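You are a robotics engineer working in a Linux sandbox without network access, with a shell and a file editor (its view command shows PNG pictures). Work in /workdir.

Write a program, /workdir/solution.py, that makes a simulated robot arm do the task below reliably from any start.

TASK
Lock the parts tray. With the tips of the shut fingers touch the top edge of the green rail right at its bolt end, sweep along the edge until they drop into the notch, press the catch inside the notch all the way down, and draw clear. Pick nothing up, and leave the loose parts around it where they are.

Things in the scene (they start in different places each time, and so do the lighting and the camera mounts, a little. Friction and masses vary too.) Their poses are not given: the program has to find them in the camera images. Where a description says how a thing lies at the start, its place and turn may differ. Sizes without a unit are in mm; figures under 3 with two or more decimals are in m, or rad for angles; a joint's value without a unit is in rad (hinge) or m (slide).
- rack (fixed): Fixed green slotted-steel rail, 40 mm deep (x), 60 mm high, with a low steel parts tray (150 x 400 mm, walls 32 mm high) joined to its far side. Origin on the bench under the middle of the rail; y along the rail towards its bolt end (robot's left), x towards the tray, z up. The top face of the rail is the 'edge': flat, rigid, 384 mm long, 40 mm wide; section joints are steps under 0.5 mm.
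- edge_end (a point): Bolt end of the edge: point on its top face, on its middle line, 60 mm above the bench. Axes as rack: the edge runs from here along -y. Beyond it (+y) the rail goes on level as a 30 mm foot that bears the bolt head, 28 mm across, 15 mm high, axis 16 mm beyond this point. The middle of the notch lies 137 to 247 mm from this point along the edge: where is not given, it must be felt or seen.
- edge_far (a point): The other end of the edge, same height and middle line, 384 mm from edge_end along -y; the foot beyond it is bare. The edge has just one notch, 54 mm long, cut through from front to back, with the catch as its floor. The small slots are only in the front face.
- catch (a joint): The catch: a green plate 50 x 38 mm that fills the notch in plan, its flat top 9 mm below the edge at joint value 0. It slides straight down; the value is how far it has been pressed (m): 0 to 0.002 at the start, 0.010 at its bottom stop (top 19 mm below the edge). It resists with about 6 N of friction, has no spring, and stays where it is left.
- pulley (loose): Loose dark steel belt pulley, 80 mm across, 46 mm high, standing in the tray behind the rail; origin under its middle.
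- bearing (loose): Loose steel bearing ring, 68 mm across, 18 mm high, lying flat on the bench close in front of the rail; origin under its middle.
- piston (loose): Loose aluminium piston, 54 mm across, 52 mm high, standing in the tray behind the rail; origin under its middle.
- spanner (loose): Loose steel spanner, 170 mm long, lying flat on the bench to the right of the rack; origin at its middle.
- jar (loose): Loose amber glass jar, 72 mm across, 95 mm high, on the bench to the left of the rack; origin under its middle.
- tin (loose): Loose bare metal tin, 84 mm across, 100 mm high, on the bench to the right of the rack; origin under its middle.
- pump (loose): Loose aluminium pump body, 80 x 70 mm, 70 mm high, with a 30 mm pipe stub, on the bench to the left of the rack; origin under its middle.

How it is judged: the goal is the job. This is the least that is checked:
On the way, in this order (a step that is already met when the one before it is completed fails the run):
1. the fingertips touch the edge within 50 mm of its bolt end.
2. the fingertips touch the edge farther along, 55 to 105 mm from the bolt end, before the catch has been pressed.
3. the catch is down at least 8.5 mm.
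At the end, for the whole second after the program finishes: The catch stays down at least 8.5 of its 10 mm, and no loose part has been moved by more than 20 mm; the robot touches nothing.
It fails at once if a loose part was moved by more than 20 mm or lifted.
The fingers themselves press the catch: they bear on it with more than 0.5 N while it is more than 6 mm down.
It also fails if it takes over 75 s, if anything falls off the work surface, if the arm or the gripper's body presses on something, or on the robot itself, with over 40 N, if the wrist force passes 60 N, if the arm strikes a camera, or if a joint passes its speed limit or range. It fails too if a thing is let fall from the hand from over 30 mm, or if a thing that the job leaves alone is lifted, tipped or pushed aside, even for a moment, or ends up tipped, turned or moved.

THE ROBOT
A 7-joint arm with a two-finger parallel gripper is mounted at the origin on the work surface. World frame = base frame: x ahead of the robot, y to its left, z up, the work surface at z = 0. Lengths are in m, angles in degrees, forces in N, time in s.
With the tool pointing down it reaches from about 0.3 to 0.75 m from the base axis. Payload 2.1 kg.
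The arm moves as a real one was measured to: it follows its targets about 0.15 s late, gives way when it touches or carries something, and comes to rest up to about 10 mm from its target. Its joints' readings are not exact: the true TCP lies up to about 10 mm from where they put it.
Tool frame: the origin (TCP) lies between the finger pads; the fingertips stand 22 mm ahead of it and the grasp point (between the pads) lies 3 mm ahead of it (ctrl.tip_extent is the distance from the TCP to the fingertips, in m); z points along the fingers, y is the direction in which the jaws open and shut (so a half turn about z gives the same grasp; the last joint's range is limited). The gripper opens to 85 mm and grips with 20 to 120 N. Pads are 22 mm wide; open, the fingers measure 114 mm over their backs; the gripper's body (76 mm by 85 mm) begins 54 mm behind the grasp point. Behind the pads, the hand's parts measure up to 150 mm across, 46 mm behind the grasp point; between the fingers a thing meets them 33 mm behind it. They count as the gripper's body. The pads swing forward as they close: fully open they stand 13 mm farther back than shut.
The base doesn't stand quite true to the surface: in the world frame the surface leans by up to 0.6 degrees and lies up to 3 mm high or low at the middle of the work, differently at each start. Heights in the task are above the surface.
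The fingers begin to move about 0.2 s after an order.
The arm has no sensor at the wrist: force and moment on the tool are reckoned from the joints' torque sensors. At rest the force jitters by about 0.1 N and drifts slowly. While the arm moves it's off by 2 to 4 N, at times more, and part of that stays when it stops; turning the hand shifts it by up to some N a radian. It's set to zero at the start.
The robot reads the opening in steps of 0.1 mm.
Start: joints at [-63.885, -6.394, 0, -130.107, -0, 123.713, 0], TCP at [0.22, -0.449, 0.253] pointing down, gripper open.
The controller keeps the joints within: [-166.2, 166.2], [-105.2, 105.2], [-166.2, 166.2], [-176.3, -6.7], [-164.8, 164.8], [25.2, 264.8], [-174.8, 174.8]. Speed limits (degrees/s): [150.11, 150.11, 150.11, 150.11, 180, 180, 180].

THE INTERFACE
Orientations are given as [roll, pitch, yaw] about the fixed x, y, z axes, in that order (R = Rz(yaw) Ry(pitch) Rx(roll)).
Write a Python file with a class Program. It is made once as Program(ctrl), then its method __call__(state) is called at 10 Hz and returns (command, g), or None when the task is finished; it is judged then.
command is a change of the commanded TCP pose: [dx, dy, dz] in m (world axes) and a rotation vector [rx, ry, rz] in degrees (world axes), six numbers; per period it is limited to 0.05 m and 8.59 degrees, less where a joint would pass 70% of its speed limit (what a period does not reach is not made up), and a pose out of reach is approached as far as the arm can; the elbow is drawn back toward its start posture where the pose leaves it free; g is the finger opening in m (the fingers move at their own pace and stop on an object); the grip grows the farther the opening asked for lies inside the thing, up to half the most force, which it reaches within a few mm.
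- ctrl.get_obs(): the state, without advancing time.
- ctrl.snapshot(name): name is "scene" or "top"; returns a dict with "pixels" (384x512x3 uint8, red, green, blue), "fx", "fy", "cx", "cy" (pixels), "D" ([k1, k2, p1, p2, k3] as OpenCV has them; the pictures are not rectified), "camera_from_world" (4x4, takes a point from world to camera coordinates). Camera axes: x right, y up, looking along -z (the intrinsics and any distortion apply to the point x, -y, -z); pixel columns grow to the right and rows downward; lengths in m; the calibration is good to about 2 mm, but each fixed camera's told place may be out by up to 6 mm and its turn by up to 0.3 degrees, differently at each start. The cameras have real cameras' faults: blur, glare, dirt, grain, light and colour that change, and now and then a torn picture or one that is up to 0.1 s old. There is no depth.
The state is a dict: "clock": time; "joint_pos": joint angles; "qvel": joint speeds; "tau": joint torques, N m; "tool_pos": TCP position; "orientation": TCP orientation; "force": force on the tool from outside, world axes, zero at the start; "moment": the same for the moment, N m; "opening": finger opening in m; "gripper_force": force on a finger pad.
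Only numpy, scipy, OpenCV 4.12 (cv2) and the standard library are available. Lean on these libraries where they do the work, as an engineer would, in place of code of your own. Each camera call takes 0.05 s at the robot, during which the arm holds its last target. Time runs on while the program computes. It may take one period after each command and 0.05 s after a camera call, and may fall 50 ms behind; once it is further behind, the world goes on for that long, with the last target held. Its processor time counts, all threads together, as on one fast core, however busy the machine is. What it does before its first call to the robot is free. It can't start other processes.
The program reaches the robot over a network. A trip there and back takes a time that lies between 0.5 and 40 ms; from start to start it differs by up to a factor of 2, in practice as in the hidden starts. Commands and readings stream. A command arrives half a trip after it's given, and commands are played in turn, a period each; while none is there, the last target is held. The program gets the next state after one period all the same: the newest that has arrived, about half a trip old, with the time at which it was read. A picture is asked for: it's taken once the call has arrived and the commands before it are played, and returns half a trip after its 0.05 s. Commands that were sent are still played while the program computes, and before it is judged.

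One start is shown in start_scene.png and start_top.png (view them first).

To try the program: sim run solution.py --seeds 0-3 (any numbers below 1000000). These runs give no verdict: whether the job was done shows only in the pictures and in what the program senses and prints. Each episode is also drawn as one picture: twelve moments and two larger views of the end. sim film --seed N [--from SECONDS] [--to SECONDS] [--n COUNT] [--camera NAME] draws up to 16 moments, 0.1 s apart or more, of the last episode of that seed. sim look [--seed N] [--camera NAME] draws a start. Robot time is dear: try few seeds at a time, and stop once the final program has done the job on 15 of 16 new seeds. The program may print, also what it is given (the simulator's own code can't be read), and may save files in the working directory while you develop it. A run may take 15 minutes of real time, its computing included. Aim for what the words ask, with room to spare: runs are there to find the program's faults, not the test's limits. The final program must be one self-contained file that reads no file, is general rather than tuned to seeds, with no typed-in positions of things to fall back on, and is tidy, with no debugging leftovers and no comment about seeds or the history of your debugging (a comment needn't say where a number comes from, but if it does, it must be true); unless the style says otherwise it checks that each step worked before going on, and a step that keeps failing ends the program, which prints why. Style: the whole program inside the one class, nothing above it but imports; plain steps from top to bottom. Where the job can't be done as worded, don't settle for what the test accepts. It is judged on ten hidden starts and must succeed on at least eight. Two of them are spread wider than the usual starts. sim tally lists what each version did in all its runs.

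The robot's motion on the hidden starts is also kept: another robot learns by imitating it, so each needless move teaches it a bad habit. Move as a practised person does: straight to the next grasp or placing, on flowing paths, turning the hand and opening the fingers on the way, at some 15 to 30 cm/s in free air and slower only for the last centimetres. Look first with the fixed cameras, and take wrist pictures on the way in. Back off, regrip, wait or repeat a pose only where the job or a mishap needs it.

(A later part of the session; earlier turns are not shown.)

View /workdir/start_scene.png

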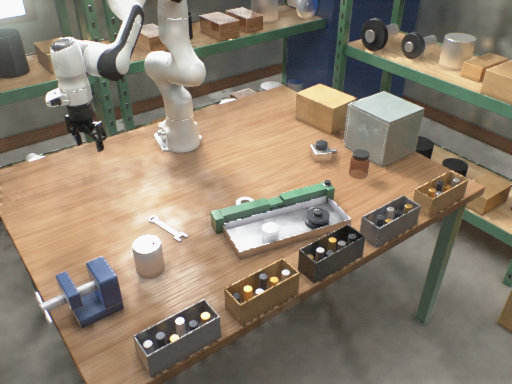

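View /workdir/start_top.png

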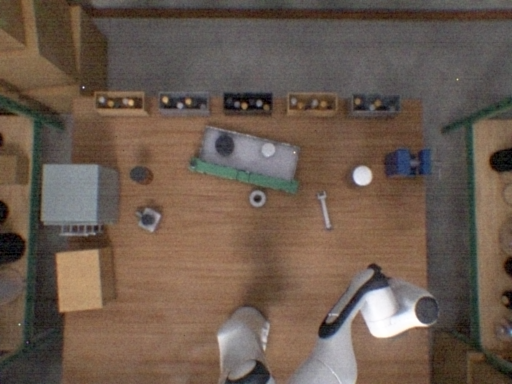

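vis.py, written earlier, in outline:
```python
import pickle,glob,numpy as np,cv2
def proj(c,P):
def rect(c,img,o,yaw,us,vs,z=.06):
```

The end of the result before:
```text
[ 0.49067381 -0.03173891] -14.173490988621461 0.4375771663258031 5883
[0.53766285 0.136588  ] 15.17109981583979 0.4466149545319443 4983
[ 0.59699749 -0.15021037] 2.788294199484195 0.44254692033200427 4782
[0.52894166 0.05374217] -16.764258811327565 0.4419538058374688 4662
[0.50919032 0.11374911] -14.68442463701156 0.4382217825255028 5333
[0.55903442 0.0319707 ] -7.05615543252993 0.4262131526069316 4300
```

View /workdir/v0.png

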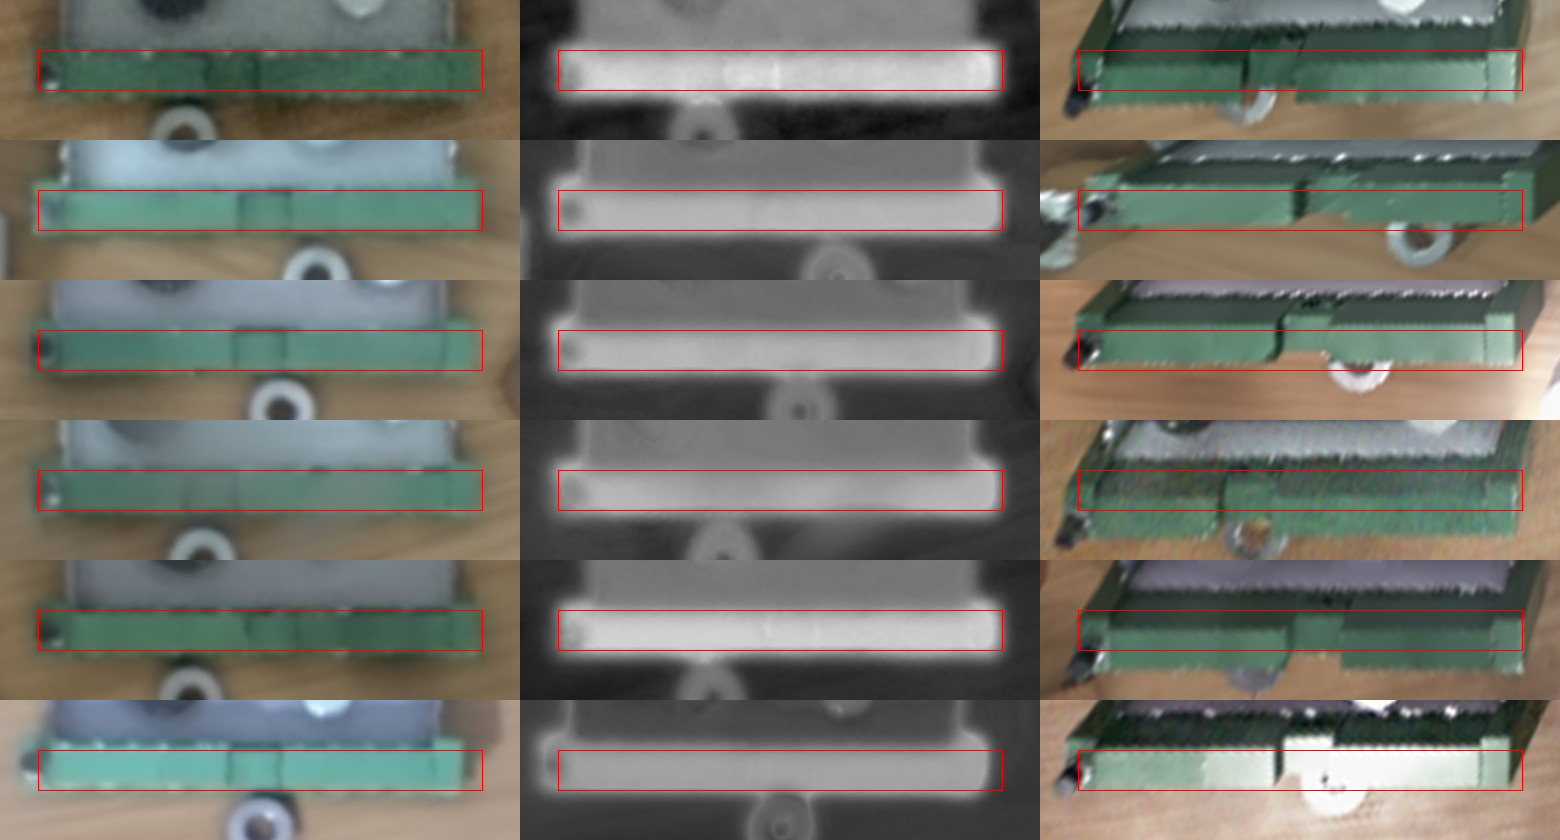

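```bash
cd /workdir; cat > exp1.py <<'E'
import numpy as np, cv2, pickle, time
from scipy.optimize import least_squares
from scipy.special import ndtr
from scipy.spatial.transform import Rotation
class Program:
    def __init__(self, ctrl):
        self.ctrl=ctrl; self.steps=self.run(); self.log=[]; self.pics=[]; self.tag=''
    def __call__(self, state):
        self.state=state
        r=next(self.steps,None)
        self.log.append((self.tag,state,self.target.copy()))
        if r is None: pickle.dump(dict(log=self.log,pics=self.pics,rail=self.rail),open('data/e_%d.pkl'%(time.time()*1000),'wb'))
        return r
    def sample(self, shot, img, xy, z):
        T=shot['camera_from_world']
        P=np.c_[xy.reshape(-1,2),np.full(xy.size//2,z)]
        q=(P@T[:3,:3].T+T[:3,3])*[1,-1,-1]
        x,y=q[:,0]/q[:,2],q[:,1]/q[:,2]; r=x*x+y*y; k=shot['D']; f=1+k[0]*r+k[1]*r*r+k[4]*r**3
        m=np.stack([shot['fx']*x*f+shot['cx'],shot['fy']*y*f+shot['cy']],-1).reshape(xy.shape).astype(np.float32)
        return cv2.remap(img,m,None,cv2.INTER_LINEAR)
    def find(self, shot):
        rgb=shot['pixels'].astype(np.float32)
        g=rgb[...,1]-(rgb[...,0]+rgb[...,2])/2
        xy=np.dstack(np.meshgrid(np.arange(.25,.85,.004),np.arange(-.55,.55,.004)))
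        g=self.sample(shot,g,xy,.05)
        t=cv2.morphologyEx(cv2.GaussianBlur(g,(0,0),1.5),cv2.MORPH_TOPHAT,np.ones((25,25),np.uint8))
        n,l,st,_=cv2.connectedComponentsWithStats((t>.5*np.percentile(t,99)).astype(np.uint8))
        p=xy[l==1+st[1:,4].argmax()]; m=p.mean(0); e=np.linalg.svd(p-m,full_matrices=False)[2][0]; e*=np.sign(e[1])
        yaw=np.arctan2(-e[0],e[1])
        def loc(p,x,y,a):
            d=p-[x,y]; return d@[np.cos(a),np.sin(a)],d@[-np.sin(a),np.cos(a)]
        u,v=loc(xy,*m,yaw); near=(abs(u)<.05)&(abs(v)<.27); p=xy[near]; val=g[near]
        def res(q):
            u,v=loc(p,*q[:3]); s=q[3]
            band=lambda w,h: ndtr((w+h)/s)-ndtr((w-h)/s)
            bolt=ndtr((.014-np.hypot(u,v-.208))/s)
            rail=band(u,.02)*band(v,.192)+band(u,.025)*band(abs(v)-.207,.015)
            tray=band(u-.095,.075)*band(v,.2)
            A=np.c_[rail,rail*v,bolt,tray,np.ones(len(u))]
            c=np.linalg.lstsq(A,val,rcond=None)[0]; self.coef=c
            return A@c-val
        f=least_squares(res,[*m,yaw,.005],x_scale=[.001,.001,.005,.001],max_nfev=12)
        print('fit',f.x.round(4),m.round(4),self.coef.round(1),np.std(f.fun).round(2))
        return f.x[:3]
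    def go(self,p,yaw=None):
        d=p-self.target; self.target=np.array(p,float)
        r=np.zeros(3)
        if yaw is not None: r[2]=yaw-self.yaw; self.yaw=yaw
        return np.r_[d,r],0.0
    def snap(self):
        self.pics.append((self.state,self.ctrl.snapshot('scene'),self.ctrl.snapshot('top')))
    def run(self):
        self.target=self.state['tool_pos'].copy(); self.yaw=self.state['orientation'][2]
        self.snap()
        x,y,a=self.rail=self.find(self.pics[0][2])
        ey=np.array([-np.sin(a),np.cos(a),0]); up=np.array([0,0,1.])
        spot=np.array([x,y,.082])+ey*(.192-.025)
        p0=self.target.copy(); p3=spot+up*.025; p2=spot+up*.16; p1=(p0+p2)/2; y0=self.yaw
        self.tag='fly'
        for t in np.linspace(0,1,36)[1:]:
            s=t*t*(3-2*t)
            yield self.go((1-s)**3*p0+3*s*(1-s)**2*p1+3*s*s*(1-s)*p2+s**3*p3,y0+(np.degrees(a)-y0)*s)
        self.tag='wait'
        for i in range(8): yield self.go(self.target)
        self.snap()
        f0=self.state['force'][2]; self.tag='down'
        for i in range(40):
            yield self.go(self.target-up*.002)
            if self.state['force'][2]-f0>7: break
        self.tag='hold'
        for i in range(5): yield self.go(self.target)
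        self.snap()
        self.tag='sweep'; z0=self.state['tool_pos'][2]
        for i in range(60):
            yield self.go(self.target-ey*.005+up*np.clip((self.state['force'][2]-f0-6)*.0001,-.001,.001))
            if self.state['tool_pos'][2]<z0-.005: break
        self.tag='hold'
        for i in range(5): yield self.go(self.target)
        self.snap()
        self.tag='press'
        for i in range(30):
            yield self.go(self.target-up*.002)
            if self.state['force'][2]-f0>22: break
        self.tag='hold'
        for i in range(5): yield self.go(self.target)
        self.snap()
        self.tag='up'
        for i in range(10): yield self.go(self.target+up*.01)
        for i in range(4): yield self.go(self.target)
        self.snap()
E
cat > show.py <<'E'
import pickle,glob,sys,numpy as np
np.set_printoptions(precision=1,suppress=True,floatmode='fixed',linewidth=200)
f=sorted(glob.glob('data/e_*.pkl'))[int(sys.argv[1])]; d=pickle.load(open(f,'rb'))
x,y,a=d['rail'][:3]; R=np.array([[np.cos(a),np.sin(a),0],[np.sin(a),-np.cos(a),0],[0,0,1]]); o=np.array([x,y,.082])-R[1]*.192
for tag,s,t in d['log'][int(sys.argv[2]) if len(sys.argv)>2 else 0:]:
    print('%5.2f %-6s'%(s['clock'],tag),'cmd',R@(t-o)*1e3,'pos',R@(s['tool_pos']-o)*1e3,'F',R@s['force'],'M',R@s['moment']*10,'ori',(s['orientation']-[180,0,np.degrees(a)]+180)%360-180,'%.1f'%(s['opening']*1e3))
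E
python - <<'E'
import exp1,pickle,glob,time
for f in sorted(glob.glob('data/g_*.pkl')):
    d=pickle.load(open(f,'rb'))
    for s in d['top']:
        t=time.time();exp1.Program(None).find(s)
    print(time.time()-t)
E
sim run exp1.py --seeds 0; python show.py -1
```

```text
fit [ 0.4866 -0.0304 -0.2423  0.0092] [ 0.4863 -0.0338] [ 24.8  -1.2 -17.4   1.7   3.7] 1.84
fit [ 0.4864 -0.0287 -0.2424  0.0094] [ 0.4842 -0.0394] [ 22.3  -5.8 -13.1   1.    4.2] 2.2
fit [ 0.4866 -0.0281 -0.2414  0.0089] [ 0.4847 -0.0396] [ 23.3  -6.5 -19.    1.8   3.9] 2.06
0.11054205894470215
fit [0.5376 0.1417 0.2684 0.0091] [0.5404 0.1346] [ 30.1   5.5 -24.2   1.4   4.7] 1.38
fit [0.5377 0.1416 0.2684 0.0091] [0.5405 0.1343] [ 30.    5.6 -24.1   1.4   4.6] 1.37
fit [0.5377 0.1417 0.2684 0.0091] [0.5402 0.1352] [ 30.1   5.6 -24.3   1.4   4.7] 1.37
0.09129714965820312
fit [ 0.5986 -0.1457  0.0506  0.0096] [ 0.599  -0.1601] [ 28.   -5.6 -21.8  -2.6   3.2] 1.45
fit [ 0.5985 -0.1457  0.0512  0.01  ] [ 0.5988 -0.1585] [ 29.   -5.5 -20.9  -3.    3.1] 1.53
fit [ 0.5985 -0.1459  0.0508  0.0097] [ 0.5989 -0.1588] [ 28.1  -5.7 -19.9  -2.5   3.1] 1.5
0.08703017234802246
fit [ 0.5291  0.0565 -0.2915  0.0081] [0.5262 0.0447] [ 17.4 -14.6  -6.9   0.6   4.4] 2.41
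fit [ 0.5291  0.0566 -0.2915  0.0081] [0.5265 0.0457] [ 17.3 -14.2  -6.8   0.5   4.5] 2.42
fit [ 0.5292  0.0566 -0.2916  0.0082] [0.5265 0.0456] [ 17.2 -14.1  -7.    0.4   4.4] 2.38
0.10572338104248047
fit [ 0.5074  0.1156 -0.2547  0.0092] [0.5074 0.1167] [ 25.3  22.3 -25.1  -2.9   4.1] 1.22
fit [ 0.5072  0.1154 -0.2545  0.0092] [0.5058 0.1117] [ 26.8  13.3 -25.   -3.1   4.3] 1.27
fit [ 0.5074  0.1155 -0.2552  0.0092] [0.5072 0.1164] [ 25.9  22.2 -25.3  -3.1   4.2] 1.29
0.07938909530639648
fit [ 0.5656  0.0508 -0.1312  0.0104] [0.5633 0.0379] [ 45.5   3.6 -40.9  -3.7  -1.7] 1.47
fit [ 0.5656  0.0507 -0.1312  0.0104] [0.5633 0.0378] [ 46.7   5.9 -42.5  -3.9  -1.7] 1.55
fit [ 0.5655  0.0508 -0.1313  0.0103] [0.5633 0.0381] [ 45.1   3.9 -40.7  -3.7  -1.7] 1.47
0.07226395606994629
seed 0: ran (14.72 s)
  peaks (forces smoothed over 0.04 s; joint_speed as a share of its limit): {'wrist_N': 22.68, 'joint_speed': 0.28}
  printed:
    fit [ 0.5291  0.0566 -0.2916  0.0081] [0.5264 0.0458] [ 17.4 -14.2  -7.    0.6   4.5] 2.42
seed 0 drawn, picture: /workdir/pics/film_7_0.png
1 run
 0.00 fly    cmd [-150.4  762.1  170.9] pos [-151.0  764.7  171.0] F [0.0 0.0 0.0] M [-0.0  0.0 -0.0] ori [ -0.0   0.0 -47.2] 85.4
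 0.20 fly    cmd [-148.8  754.3  170.8] pos [-151.0  764.7  171.0] F [-0.0  0.1 -0.0] M [-0.1  0.0 -0.0] ori [ -0.0   0.0 -47.2] 85.4
 0.30 fly    cmd [-146.2  741.7  170.6] pos [-150.8  764.4  170.8] F [-0.4  1.7  0.6] M [-2.5 -0.3 -0.5] ori [ -0.0   0.1 -47.1] 85.4
 0.40 fly    cmd [-142.8  724.6  170.4] pos [-149.3  761.4  169.5] F [-0.6  2.0  0.9] M [-2.8 -0.3 -0.6] ori [ -0.0   0.2 -46.8] 73.2
 0.50 fly    cmd [-138.4  703.3  170.1] pos [-145.4  753.1  167.0] F [-0.7  2.1 -1.3] M [-3.1 -1.3 -0.3] ori [ -0.1   0.6 -46.0] 59.1
 0.60 fly    cmd [-133.3  678.3  169.6] pos [-140.1  738.9  165.1] F [-0.4  2.0 -1.3] M [-3.1 -0.8 -0.3] ori [ -0.2   0.9 -45.1] 44.0
 0.70 fly    cmd [-127.5  649.7  169.1] pos [-134.4  719.5  164.6] F [-1.5  1.4 -1.5] M [-2.3 -2.9  0.2] ori [ -0.4   1.0 -44.1] 28.2
 0.80 fly    cmd [-121.0  618.2  168.5] pos [-128.4  695.4  165.0] F [-1.0  0.8 -0.8] M [-1.1 -1.6  0.2] ori [ -0.5   1.1 -43.1] 12.3
 0.90 fly    cmd [-114.1  584.0  167.7] pos [-122.4  667.3  165.3] F [-0.9  0.2 -1.3] M [-0.5 -1.8  0.4] ori [ -0.5   1.1 -41.8] 0.2
 1.00 fly    cmd [-106.7  547.6  166.7] pos [-116.0  635.8  165.2] F [-2.0  1.0 -1.1] M [-1.7 -3.5  0.3] ori [ -0.6   1.1 -40.5] 0.0
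 1.10 fly    cmd [-98.9 509.6 165.5] pos [-109.3  601.4  164.7] F [-1.4  0.8 -1.1] M [-1.5 -2.4  0.4] ori [ -0.6   1.1 -39.0] 0.0
 1.20 fly    cmd [-90.9 470.3 163.9] pos [-102.4  564.7  164.0] F [-0.7  0.2 -1.3] M [-0.8 -1.4  0.2] ori [ -0.6   1.0 -37.5] 0.0
 1.30 fly    cmd [-82.7 430.4 161.9] pos [-95.6 526.2 163.2] F [-2.7  0.9 -0.2] M [-1.3 -4.3  0.7] ori [ -0.7   1.0 -35.8] 0.0
 1.40 fly    cmd [-74.5 390.3 159.5] pos [-89.2 486.4 162.3] F [-2.4 -1.0 -1.1] M [ 1.3 -4.3  1.2] ori [ -0.7   0.9 -34.0] 0.0
 1.50 fly    cmd [-66.4 350.6 156.6] pos [-83.4 446.1 161.2] F [-1.9 -1.0 -0.2] M [ 1.3 -3.4  1.2] ori [ -0.8   0.9 -32.2] 0.0
 1.60 fly    cmd [-58.5 311.7 153.1] pos [-79.9 406.2 159.4] F [-1.7 -0.8 -2.2] M [ 0.6 -3.4  0.8] ori [ -1.0   0.8 -30.4] 0.0
 1.70 fly    cmd [-50.9 274.2 148.9] pos [-76.1 367.7 158.9] F [-3.5  1.9 -0.6] M [-3.3 -5.9  0.5] ori [ -1.1   0.2 -28.5] 0.0
 1.80 fly    cmd [-43.6 238.6 144.0] pos [-70.8 329.9 158.3] F [-2.0  2.1 -0.8] M [-4.0 -3.4 -0.1] ori [ -1.1  -0.5 -26.6] 0.0
 1.90 fly    cmd [-36.8 205.2 138.4] pos [-64.8 291.8 156.0] F [-2.0  1.9 -0.5] M [-3.8 -3.6 -0.1] ori [ -0.6  -0.7 -24.8] 0.0
 2.00 fly    cmd [-30.5 174.3 132.1] pos [-58.6 254.8 151.9] F [-4.3  0.4 -2.3] M [-1.6 -8.2  1.3] ori [ -0.0  -0.6 -23.1] 0.0
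 2.10 fly    cmd [-24.8 146.4 125.1] pos [-52.1 221.4 146.7] F [-3.7  1.3 -1.5] M [-3.1 -6.8  1.0] ori [  0.2  -0.5 -21.2] 0.0
 2.20 fly    cmd [-19.7 121.4 117.4] pos [-45.6 190.6 140.6] F [-4.8 -0.3 -0.7] M [ 0.1 -8.4  1.9] ori [  0.3  -0.3 -19.3] 0.0
 2.30 fly    cmd [-15.2  99.7 109.0] pos [-39.4 162.2 133.7] F [-4.1 -0.2 -0.7] M [-0.5 -7.3  1.7] ori [  0.3  -0.2 -17.4] 0.0
 2.40 fly    cmd [-11.5  81.1 100.2] pos [-33.7 136.6 126.1] F [-3.6  0.5 -1.3] M [-1.7 -6.6  1.4] ori [  0.3  -0.0 -15.5] 0.0
 2.50 fly    cmd [-8.3 65.7 91.0] pos [-28.9 113.4 117.6] F [-2.8  1.2 -2.0] M [-3.3 -5.3  0.9] ori [  0.3   0.2 -13.6] 0.0
 2.60 fly    cmd [-5.8 53.3 81.6] pos [-24.9  93.0 108.6] F [-3.4  1.1 -1.5] M [-3.0 -6.0  1.3] ori [  0.3   0.5 -11.9] 0.0
 2.70 fly    cmd [-3.8 43.7 72.3] pos [-21.0  76.5  99.0] F [-4.1  1.9 -1.6] M [-4.4 -7.2  1.6] ori [  0.3   0.7 -10.2] 0.0
 2.80 fly    cmd [-2.4 36.6 63.1] pos [-17.5  63.4  89.0] F [-3.4  2.2 -0.4] M [-4.1 -6.0  1.3] ori [ 0.3  0.9 -8.6] 0.0
 2.90 fly    cmd [-1.3 31.6 54.3] pos [-14.7  52.8  78.8] F [-2.9  1.0 -0.2] M [-1.9 -5.1  1.4] ori [ 0.2  1.1 -7.3] 0.0
 3.00 fly    cmd [-0.7 28.3 46.3] pos [-12.6  44.5  68.8] F [-3.5  1.1 -1.1] M [-2.2 -6.0  1.6] ori [ 0.2  1.2 -6.2] 0.0
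 3.10 fly    cmd [-0.3 26.4 39.2] pos [-11.1  38.3  59.4] F [-3.3  1.2 -0.4] M [-2.5 -5.5  1.5] ori [ 0.0  1.2 -5.4] 0.0
 3.20 fly    cmd [-0.1 25.5 33.2] pos [-9.9 34.2 50.8] F [-4.4  1.9 -0.2] M [-3.1 -7.3  1.8] ori [-0.1  1.2 -4.6] 0.0
 3.30 fly    cmd [-0.0 25.1 28.8] pos [-9.0 31.7 43.1] F [-5.0  1.3 -0.8] M [-2.6 -8.5  2.2] ori [-0.1  1.3 -3.7] 0.0
 3.40 fly    cmd [-0.0 25.0 26.0] pos [-8.1 30.6 36.6] F [-5.5  1.8  0.3] M [-2.6 -9.2  2.5] ori [-0.1  1.3 -2.9] 0.0
 3.50 fly    cmd [-0.0 25.0 25.0] pos [-7.3 30.2 31.4] F [-6.1  0.5  0.5] M [ -0.3 -10.3   2.8] ori [-0.2  1.2 -2.2] 0.0
 3.60 wait   cmd [-0.0 25.0 25.0] pos [-6.6 30.2 27.8] F [-5.1  1.7 -1.2] M [-2.9 -8.7  2.3] ori [-0.3  1.1 -1.6] 0.0
 3.70 wait   cmd [-0.0 25.0 25.0] pos [-5.8 30.5 26.0] F [-4.8  1.5 -1.3] M [-2.7 -8.2  2.1] ori [-0.5  0.9 -1.2] 0.0
 3.80 wait   cmd [-0.0 25.0 25.0] pos [-4.8 30.6 25.5] F [-4.7  2.1 -0.9] M [-3.5 -8.2  2.0] ori [-0.7  0.6 -0.9] 0.0
 3.90 wait   cmd [-0.0 25.0 25.0] pos [-3.8 30.8 25.3] F [-4.7  2.2 -0.6] M [-3.5 -8.2  1.9] ori [-0.9  0.4 -0.7] 0.0
 4.00 wait   cmd [-0.0 25.0 25.0] pos [-3.2 30.8 25.0] F [-6.0  1.4 -0.1] M [ -2.1 -10.3   2.4] ori [-1.0  0.3 -0.6] 0.0
 4.10 wait   cmd [-0.0 25.0 25.0] pos [-2.9 30.7 24.5] F [-5.8  1.0 -0.4] M [ -1.3 -10.0   2.4] ori [-1.1  0.3 -0.6] 0.0
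 4.20 wait   cmd [-0.0 25.0 25.0] pos [-2.7 30.5 24.1] F [-5.6  0.6 -0.2] M [-0.7 -9.7  2.4] ori [-1.1  0.3 -0.6] 0.0
 4.30 wait   cmd [-0.0 25.0 25.0] pos [-2.5 30.3 23.8] F [-4.5  0.9 -0.8] M [-1.4 -7.9  1.9] ori [-1.1  0.3 -0.6] 0.0
 4.40 down   cmd [-0.0 25.0 23.0] pos [-2.3 30.1 23.5] F [-5.2  1.5 -1.4] M [-2.7 -9.2  2.1] ori [-1.1  0.4 -0.6] 0.0
 4.61 down   cmd [-0.0 25.0 21.0] pos [-2.1 29.7 23.0] F [-5.1  1.6 -0.6] M [-2.7 -8.8  2.0] ori [-1.1  0.4 -0.5] 0.0
 4.71 down   cmd [-0.0 25.0 19.0] pos [-2.0 29.8 22.7] F [-5.0  1.5 -0.1] M [-2.2 -8.6  2.1] ori [-1.1  0.4 -0.5] 0.0
 4.81 down   cmd [-0.0 25.0 17.0] pos [-1.9 30.2 22.2] F [-5.2  1.8 -0.7] M [-2.7 -9.0  2.1] ori [-1.1  0.4 -0.6] 0.0
 4.91 down   cmd [-0.0 25.0 15.0] pos [-1.8 30.3 21.6] F [-5.0  1.8 -0.8] M [-3.0 -8.9  2.0] ori [-1.2  0.4 -0.6] 0.0
 5.01 down   cmd [-0.0 25.0 13.0] pos [-1.8 30.3 20.4] F [-5.4  1.9 -1.3] M [-3.3 -9.5  2.2] ori [-1.2  0.4 -0.6] 0.0
 5.11 down   cmd [-0.0 25.0 11.0] pos [-2.0 30.2 18.4] F [-5.1  2.2 -0.3] M [-3.4 -8.9  2.0] ori [-1.2  0.4 -0.6] 0.0
 5.21 down   cmd [-0.0 25.0  9.0] pos [-2.0 30.2 16.0] F [-5.5  3.2  0.8] M [-4.6 -9.4  2.1] ori [-1.2  0.4 -0.5] 0.0
 5.31 down   cmd [-0.0 25.0  7.0] pos [-1.9 30.2 13.7] F [-3.7  1.9 -0.5] M [-2.8 -6.4  1.4] ori [-1.2  0.5 -0.5] 0.0
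 5.41 down   cmd [-0.0 25.0  5.0] pos [-1.9 30.1 11.7] F [-4.3  1.6  0.4] M [-2.2 -7.2  1.7] ori [-1.2  0.5 -0.5] 0.0
 5.51 down   cmd [-0.0 25.0  3.0] pos [-1.9 30.1  9.8] F [-3.9  2.2 -0.6] M [-3.5 -6.8  1.4] ori [-1.2  0.5 -0.5] 0.0
 5.61 hold   cmd [-0.0 25.0  3.0] pos [-1.9 30.0  8.3] F [-7.4  4.8  7.2] M [-10.4 -15.1   1.9] ori [-1.2  0.5 -0.5] -0.0
 5.71 hold   cmd [-0.0 25.0  3.0] pos [-1.9 30.0  8.2] F [-6.6  4.7  8.6] M [-10.2 -14.5   1.7] ori [-1.2  0.5 -0.6] -0.0
 5.81 hold   cmd [-0.0 25.0  3.0] pos [-1.9 30.0  8.2] F [-6.6  4.2  8.7] M [ -9.2 -14.1   1.7] ori [-1.2  0.5 -0.6] -0.0
 5.91 hold   cmd [-0.0 25.0  3.0] pos [-1.9 30.0  8.2] F [-6.5  4.2  8.7] M [ -9.3 -13.8   1.7] ori [-1.2  0.5 -0.6] -0.0
 6.01 hold   cmd [-0.0 25.0  3.0] pos [-1.9 30.0  8.2] F [-6.5  4.2  8.7] M [ -9.2 -13.7   1.7] ori [-1.2  0.5 -0.6] -0.0
 6.11 sweep  cmd [ 0.0 30.0  3.4] pos [-1.9 30.0  8.2] F [-6.5  4.2  8.6] M [ -9.0 -13.8   1.7] ori [-1.2  0.5 -0.6] -0.0
 6.31 sweep  cmd [ 0.0 35.0  3.8] pos [-1.9 30.1  8.2] F [-6.8  3.6  8.4] M [ -7.6 -14.5   1.7] ori [-1.2  0.5 -0.5] -0.0
 6.41 sweep  cmd [ 0.0 40.0  4.2] pos [-1.8 30.3  8.3] F [-7.5  1.5  8.2] M [ -1.8 -16.9   1.4] ori [-1.1  0.6 -0.5] -0.0
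 6.51 sweep  cmd [ 0.0 45.0  4.5] pos [-1.7 30.6  8.2] F [-8.5 -1.2  8.3] M [  5.9 -19.4   1.8] ori [-0.9  0.8 -0.5] -0.0
 6.61 sweep  cmd [ 0.0 50.0  4.8] pos [-1.6 31.0  8.2] F [-8.7 -4.2  7.4] M [ 13.9 -19.7   1.8] ori [-0.5  0.8 -0.5] 0.0
 6.71 sweep  cmd [ 0.0 55.0  5.0] pos [-0.9 32.9  8.2] F [-7.1 -6.4  6.4] M [ 17.1 -15.3   1.7] ori [-0.2  0.7 -0.5] 0.0
 6.81 sweep  cmd [ 0.0 60.0  5.1] pos [ 0.8 37.5  8.1] F [-8.2 -5.0  5.4] M [ 14.4 -16.6   2.8] ori [-0.1  0.5 -0.5] 0.0
 6.91 sweep  cmd [ 0.0 65.0  5.3] pos [ 2.4 43.2  8.1] F [-6.5 -5.3  7.0] M [ 15.9 -12.5   2.2] ori [-0.2  0.4 -0.5] 0.0
 7.01 sweep  cmd [ 0.0 70.0  5.3] pos [ 3.4 48.7  8.1] F [-5.7 -3.8  4.1] M [ 11.8 -11.1   2.1] ori [-0.2  0.2 -0.5] 0.0
 7.11 sweep  cmd [ 0.0 75.0  5.4] pos [ 4.0 53.9  8.0] F [-5.9 -4.8  5.4] M [ 13.9 -10.9   2.4] ori [-0.3  0.1 -0.5] 0.0
 7.21 sweep  cmd [ 0.0 80.0  5.3] pos [ 4.3 59.0  8.0] F [-4.4 -5.6  4.3] M [15.0 -8.1  1.9] ori [-0.3  0.1 -0.5] 0.0
 7.31 sweep  cmd [ 0.0 85.0  5.3] pos [ 4.5 64.1  8.0] F [-3.3 -3.2  3.9] M [10.3 -6.2  1.2] ori [-0.4  0.0 -0.5] 0.0
 7.41 sweep  cmd [ 0.0 90.0  5.3] pos [ 4.6 69.1  7.9] F [-3.6 -3.6  4.4] M [11.3 -6.3  1.4] ori [-0.4 -0.0 -0.5] 0.0
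 7.51 sweep  cmd [ 0.0 95.0  5.3] pos [ 4.7 74.2  7.9] F [-3.2 -5.4  4.9] M [14.7 -5.8  1.5] ori [-0.5 -0.0 -0.5] 0.0
 7.61 sweep  cmd [  0.0 100.0   5.3] pos [ 4.7 79.3  7.8] F [-3.7 -5.2  4.5] M [14.1 -6.6  1.8] ori [-0.5 -0.0 -0.5] 0.0
 7.71 sweep  cmd [  0.0 105.0   5.2] pos [ 4.8 84.5  7.8] F [-3.7 -5.2  3.7] M [13.8 -6.7  1.8] ori [-0.5 -0.0 -0.5] 0.0
 7.81 sweep  cmd [  0.0 110.0   5.2] pos [ 4.8 89.6  7.8] F [-3.4 -4.7  4.4] M [13.3 -6.2  1.6] ori [-0.5 -0.0 -0.5] 0.0
 7.91 sweep  cmd [  0.0 115.0   5.2] pos [ 4.8 94.7  7.7] F [-2.9 -4.9  4.9] M [13.8 -5.0  1.3] ori [-0.5  0.0 -0.5] 0.0
 8.01 sweep  cmd [  0.0 120.0   5.3] pos [ 4.8 99.7  7.7] F [-4.3 -4.1  5.2] M [12.6 -7.5  1.9] ori [-0.5  0.0 -0.5] 0.0
 8.11 sweep  cmd [  0.0 125.0   5.3] pos [  4.8 104.7   7.6] F [-3.5 -5.1  4.8] M [14.1 -6.2  1.7] ori [-0.5  0.0 -0.4] 0.0
 8.21 sweep  cmd [  0.0 130.0   5.5] pos [  4.8 109.9   7.6] F [-4.6 -3.2  5.8] M [11.1 -7.8  1.9] ori [-0.5  0.0 -0.4] 0.0
 8.31 sweep  cmd [  0.0 135.0   5.6] pos [  4.7 115.2   7.5] F [-5.4 -3.1  6.1] M [10.8 -9.4  2.2] ori [-0.6  0.1 -0.5] 0.0
 8.41 sweep  cmd [  0.0 140.0   5.8] pos [  4.6 121.0   7.3] F [-6.0 -4.9  6.6] M [ 16.7 -11.5   2.3] ori [-0.7  0.1 -0.5] 0.0
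 8.51 sweep  cmd [  0.0 145.0   5.8] pos [  4.6 126.2   7.2] F [-3.3 -4.5  4.1] M [11.9 -5.7  1.5] ori [-0.7  0.1 -0.5] 0.0
 8.61 sweep  cmd [  0.0 150.0   5.2] pos [  3.7 133.2   6.0] F [-3.8  1.1 -0.6] M [-2.2 -6.4  1.6] ori [-0.9  0.4 -0.5] 0.0
 8.71 hold   cmd [  0.0 150.0   5.2] pos [  2.0 143.1   1.9] F [-4.3  1.1 -0.6] M [-1.0 -7.4  1.8] ori [-1.2  0.8 -0.6] 0.0
 8.81 hold   cmd [  0.0 150.0   5.2] pos [  2.0 149.7  -0.5] F [-4.1  1.1 -1.2] M [-1.2 -7.2  1.8] ori [-1.4  0.9 -0.6] 0.0
 8.91 hold   cmd [  0.0 150.0   5.2] pos [  2.2 152.0  -0.5] F [-4.2  1.0 -0.7] M [-0.9 -7.3  1.9] ori [-1.3  0.9 -0.6] 0.0
 9.01 hold   cmd [  0.0 150.0   5.2] pos [  2.3 152.0   0.6] F [-5.0  2.3 -0.3] M [-3.5 -8.7  1.9] ori [-1.3  0.8 -0.6] 0.0
 9.11 hold   cmd [  0.0 150.0   5.2] pos [  2.3 151.9   1.3] F [-5.3  2.7 -1.2] M [-4.6 -9.1  2.0] ori [-1.3  0.8 -0.6] 0.0
 9.21 press  cmd [  0.0 150.0   3.2] pos [  2.2 152.0   1.3] F [-5.1  2.4 -0.7] M [-4.0 -8.8  1.9] ori [-1.3  0.8 -0.5] 0.0
 9.42 press  cmd [  0.0 150.0   1.2] pos [  2.0 152.1   1.1] F [-4.7  2.4 -0.4] M [-3.8 -8.2  1.9] ori [-1.3  0.8 -0.5] 0.0
 9.52 press  cmd [  0.0 150.0  -0.8] pos [  1.6 152.3   0.8] F [-4.1  2.3 -0.8] M [-3.8 -7.1  1.5] ori [-1.3  0.8 -0.5] 0.0
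 9.62 press  cmd [  0.0 150.0  -2.8] pos [  0.9 152.6  -0.1] F [-4.2  2.6 -0.3] M [-4.0 -7.2  1.6] ori [-1.3  0.8 -0.5] 0.0
 9.72 press  cmd [  0.0 150.0  -4.8] pos [  0.1 153.0  -1.2] F [-3.9  3.4 -0.5] M [-5.7 -6.8  1.4] ori [-1.3  0.8 -0.5] 0.0
 9.82 press  cmd [  0.0 150.0  -6.8] pos [ -0.7 153.3  -2.1] F [-3.2  3.0  0.5] M [-4.4 -5.5  1.1] ori [-1.3  0.8 -0.5] 0.0
 9.92 press  cmd [  0.0 150.0  -8.8] pos [ -1.3 153.6  -3.1] F [-3.2  3.1  2.0] M [-3.9 -4.9  1.1] ori [-1.2  0.7 -0.5] 0.0
10.02 press  cmd [  0.0 150.0 -10.8] pos [ -1.3 153.6  -3.2] F [-5.0  4.4  5.8] M [-7.1 -9.8  1.3] ori [-1.2  0.7 -0.5] -0.0
10.12 press  cmd [  0.0 150.0 -12.8] pos [ -1.3 153.6  -3.3] F [-4.8  3.8  7.0] M [-6.1 -9.7  1.3] ori [-1.2  0.7 -0.5] -0.0
10.22 press  cmd [  0.0 150.0 -14.8] pos [ -1.4 153.6  -3.5] F [-4.3  4.1  6.7] M [-6.8 -8.6  1.1] ori [-1.2  0.6 -0.5] -0.0
10.32 press  cmd [  0.0 150.0 -16.8] pos [ -1.5 153.6  -4.1] F [-3.7  4.1  7.1] M [-6.3 -6.9  1.0] ori [-1.1  0.5 -0.5] -0.0
10.42 press  cmd [  0.0 150.0 -18.8] pos [ -1.5 153.6  -5.1] F [-4.1  3.2  7.1] M [-5.2 -7.5  1.4] ori [-1.1  0.4 -0.5] -0.0
10.52 press  cmd [  0.0 150.0 -20.8] pos [ -1.6 153.5  -6.8] F [-4.8  2.1  6.2] M [-3.8 -8.7  1.8] ori [-1.0  0.4 -0.5] -0.0
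10.62 press  cmd [  0.0 150.0 -22.8] pos [ -1.6 153.5  -8.9] F [-4.5  2.5  7.1] M [-4.4 -7.9  1.7] ori [-1.0  0.4 -0.5] -0.0
10.72 press  cmd [  0.0 150.0 -24.8] pos [ -1.6 153.4 -11.1] F [-4.0  3.0  8.1] M [-5.0 -7.2  1.5] ori [-1.0  0.4 -0.5] -0.0
10.82 press  cmd [  0.0 150.0 -26.8] pos [ -1.5 153.4 -12.0] F [-8.0  4.3 14.7] M [ -9.4 -17.5   1.7] ori [-1.0  0.4 -0.5] -0.0
10.92 press  cmd [  0.0 150.0 -28.8] pos [ -1.5 153.4 -12.0] F [-7.8  3.8 15.9] M [ -8.4 -17.1   2.0] ori [-1.0  0.4 -0.5] -0.0
11.02 press  cmd [  0.0 150.0 -30.8] pos [ -1.6 153.4 -12.0] F [-7.2  3.5 14.9] M [ -7.7 -15.8   1.9] ori [-1.0  0.4 -0.5] -0.0
11.12 press  cmd [  0.0 150.0 -32.8] pos [ -1.6 153.4 -12.1] F [-7.2  3.7 16.2] M [ -8.3 -15.7   1.9] ori [-1.0  0.4 -0.5] -0.0
11.22 press  cmd [  0.0 150.0 -34.8] pos [ -1.7 153.5 -12.1] F [-7.9  4.0 18.5] M [ -9.2 -17.5   1.9] ori [-1.0  0.4 -0.5] -0.0
11.32 hold   cmd [  0.0 150.0 -34.8] pos [ -1.7 153.5 -12.2] F [-8.5  4.5 20.6] M [-10.1 -19.1   2.0] ori [-1.0  0.4 -0.5] 0.0
11.42 hold   cmd [  0.0 150.0 -34.8] pos [ -1.7 153.5 -12.2] F [-9.1  4.7 22.5] M [-10.8 -20.7   2.0] ori [-1.0  0.4 -0.5] 0.0
11.52 hold   cmd [  0.0 150.0 -34.8] pos [ -1.7 153.5 -12.2] F [-9.2  4.6 22.5] M [-10.7 -20.7   2.0] ori [-1.0  0.4 -0.5] 0.0
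11.62 hold   cmd [  0.0 150.0 -34.8] pos [ -1.7 153.5 -12.2] F [-9.2  4.5 22.4] M [-10.6 -20.8   2.1] ori [-1.0  0.4 -0.5] 0.0
11.72 hold   cmd [  0.0 150.0 -34.8] pos [ -1.7 153.5 -12.2] F [-9.1  4.5 22.4] M [-10.5 -20.8   2.1] ori [-1.0  0.4 -0.5] 0.0
11.82 up     cmd [  0.0 150.0 -24.8] pos [ -1.7 153.5 -12.2] F [-9.0  4.5 22.4] M [-10.6 -20.7   1.9] ori [-1.0  0.4 -0.5] 0.0
12.02 up     cmd [  0.0 150.0 -14.8] pos [ -1.7 153.5 -12.2] F [-9.0  4.5 22.3] M [-10.7 -20.7   1.9] ori [-1.0  0.4 -0.5] 0.0
12.12 up     cmd [  0.0 150.0  -4.8] pos [ -1.6 153.4 -12.0] F [-7.6  3.7 14.4] M [ -8.3 -16.7   1.9] ori [-1.0  0.3 -0.5] -0.0
12.22 up     cmd [  0.0 150.0   5.2] pos [ -1.4 153.4 -11.7] F [-6.7  3.1  5.4] M [ -6.6 -13.5   1.9] ori [-1.0  0.3 -0.5] -0.0
12.32 up     cmd [  0.0 150.0  15.2] pos [ -0.9 153.1 -11.0] F [-5.4  0.7 -0.7] M [-0.8 -9.3  2.2] ori [-0.9  0.2 -0.5] -0.0
12.42 up     cmd [  0.0 150.0  25.2] pos [  2.4 151.4  -6.5] F [-5.9  2.3 -2.9] M [ -4.7 -10.6   2.4] ori [-0.7 -0.3 -0.5] 0.0
12.52 up     cmd [  0.0 150.0  35.2] pos [  6.0 149.6   2.7] F [-3.4  1.2 -2.5] M [-2.9 -6.7  1.4] ori [-0.3 -0.9 -0.5] 0.0
12.62 up     cmd [  0.0 150.0  45.2] pos [  7.2 149.3  14.0] F [-4.5  1.9 -1.7] M [-3.9 -8.5  1.8] ori [-0.2 -1.2 -0.5] 0.0
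12.72 up     cmd [  0.0 150.0  55.2] pos [  7.1 149.5  25.7] F [-3.8  0.9 -1.8] M [-2.3 -7.3  1.6] ori [-0.2 -1.3 -0.5] 0.0
12.82 up     cmd [  0.0 150.0  65.2] pos [  6.7 149.9  36.6] F [-3.5  1.0 -1.3] M [-2.2 -6.6  1.4] ori [-0.2 -1.3 -0.5] 0.0
12.92 up     cmd [  0.0 150.0  65.2] pos [  6.5 150.3  46.6] F [-4.2  3.3 -1.4] M [-5.9 -7.9  1.5] ori [-0.2 -1.3 -0.5] 0.0
13.02 up     cmd [  0.0 150.0  65.2] pos [  6.5 150.5  56.2] F [-2.8  2.2 -1.7] M [-4.6 -5.8  1.0] ori [-0.3 -1.3 -0.5] 0.0
13.12 up     cmd [  0.0 150.0  65.2] pos [  6.0 150.8  62.7] F [-4.4  0.9 -0.2] M [-1.9 -8.0  1.9] ori [-0.3 -1.3 -0.5] 0.0
13.22 up     cmd [  0.0 150.0  65.2] pos [  5.4 151.1  63.8] F [-3.7  1.5 -1.7] M [-2.9 -7.0  1.5] ori [-0.3 -1.2 -0.5] 0.0
13.32 up     cmd [  0.0 150.0  65.2] pos [  4.9 151.4  63.5] F [-4.4  2.8 -1.4] M [-5.2 -8.2  1.7] ori [-0.4 -1.1 -0.5] 0.0
```

View /workdir/pics/film_7_0.png

```bash
cd /workdir; cat > pv.py <<'E'
import pickle,glob,sys,numpy as np,cv2
from vis import proj
f=sorted(glob.glob('data/e_*.pkl'))[int(sys.argv[1])]; d=pickle.load(open(f,'rb'))
out=[]
for st,sc,tp in d['pics'][1:]:
    col=[]
    for c in (sc,tp):
        p=proj(c,(st['tool_pos']-[0,0,.022])[None])[0]; x0,y0=(p-[30,35]).astype(int)
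        im=cv2.resize(c['pixels'][y0:y0+60,x0:x0+60],None,fx=6,fy=6,interpolation=cv2.INTER_CUBIC)
        cv2.circle(im,tuple(int(v) for v in (p-[x0,y0]+.5)*6),2,(255,0,0),-1); col.append(im)
    out.append(np.vstack(col))
cv2.imwrite('v0.png',np.hstack(out)[...,::-1])
E
python pv.py -1
```

View /workdir/v0.png

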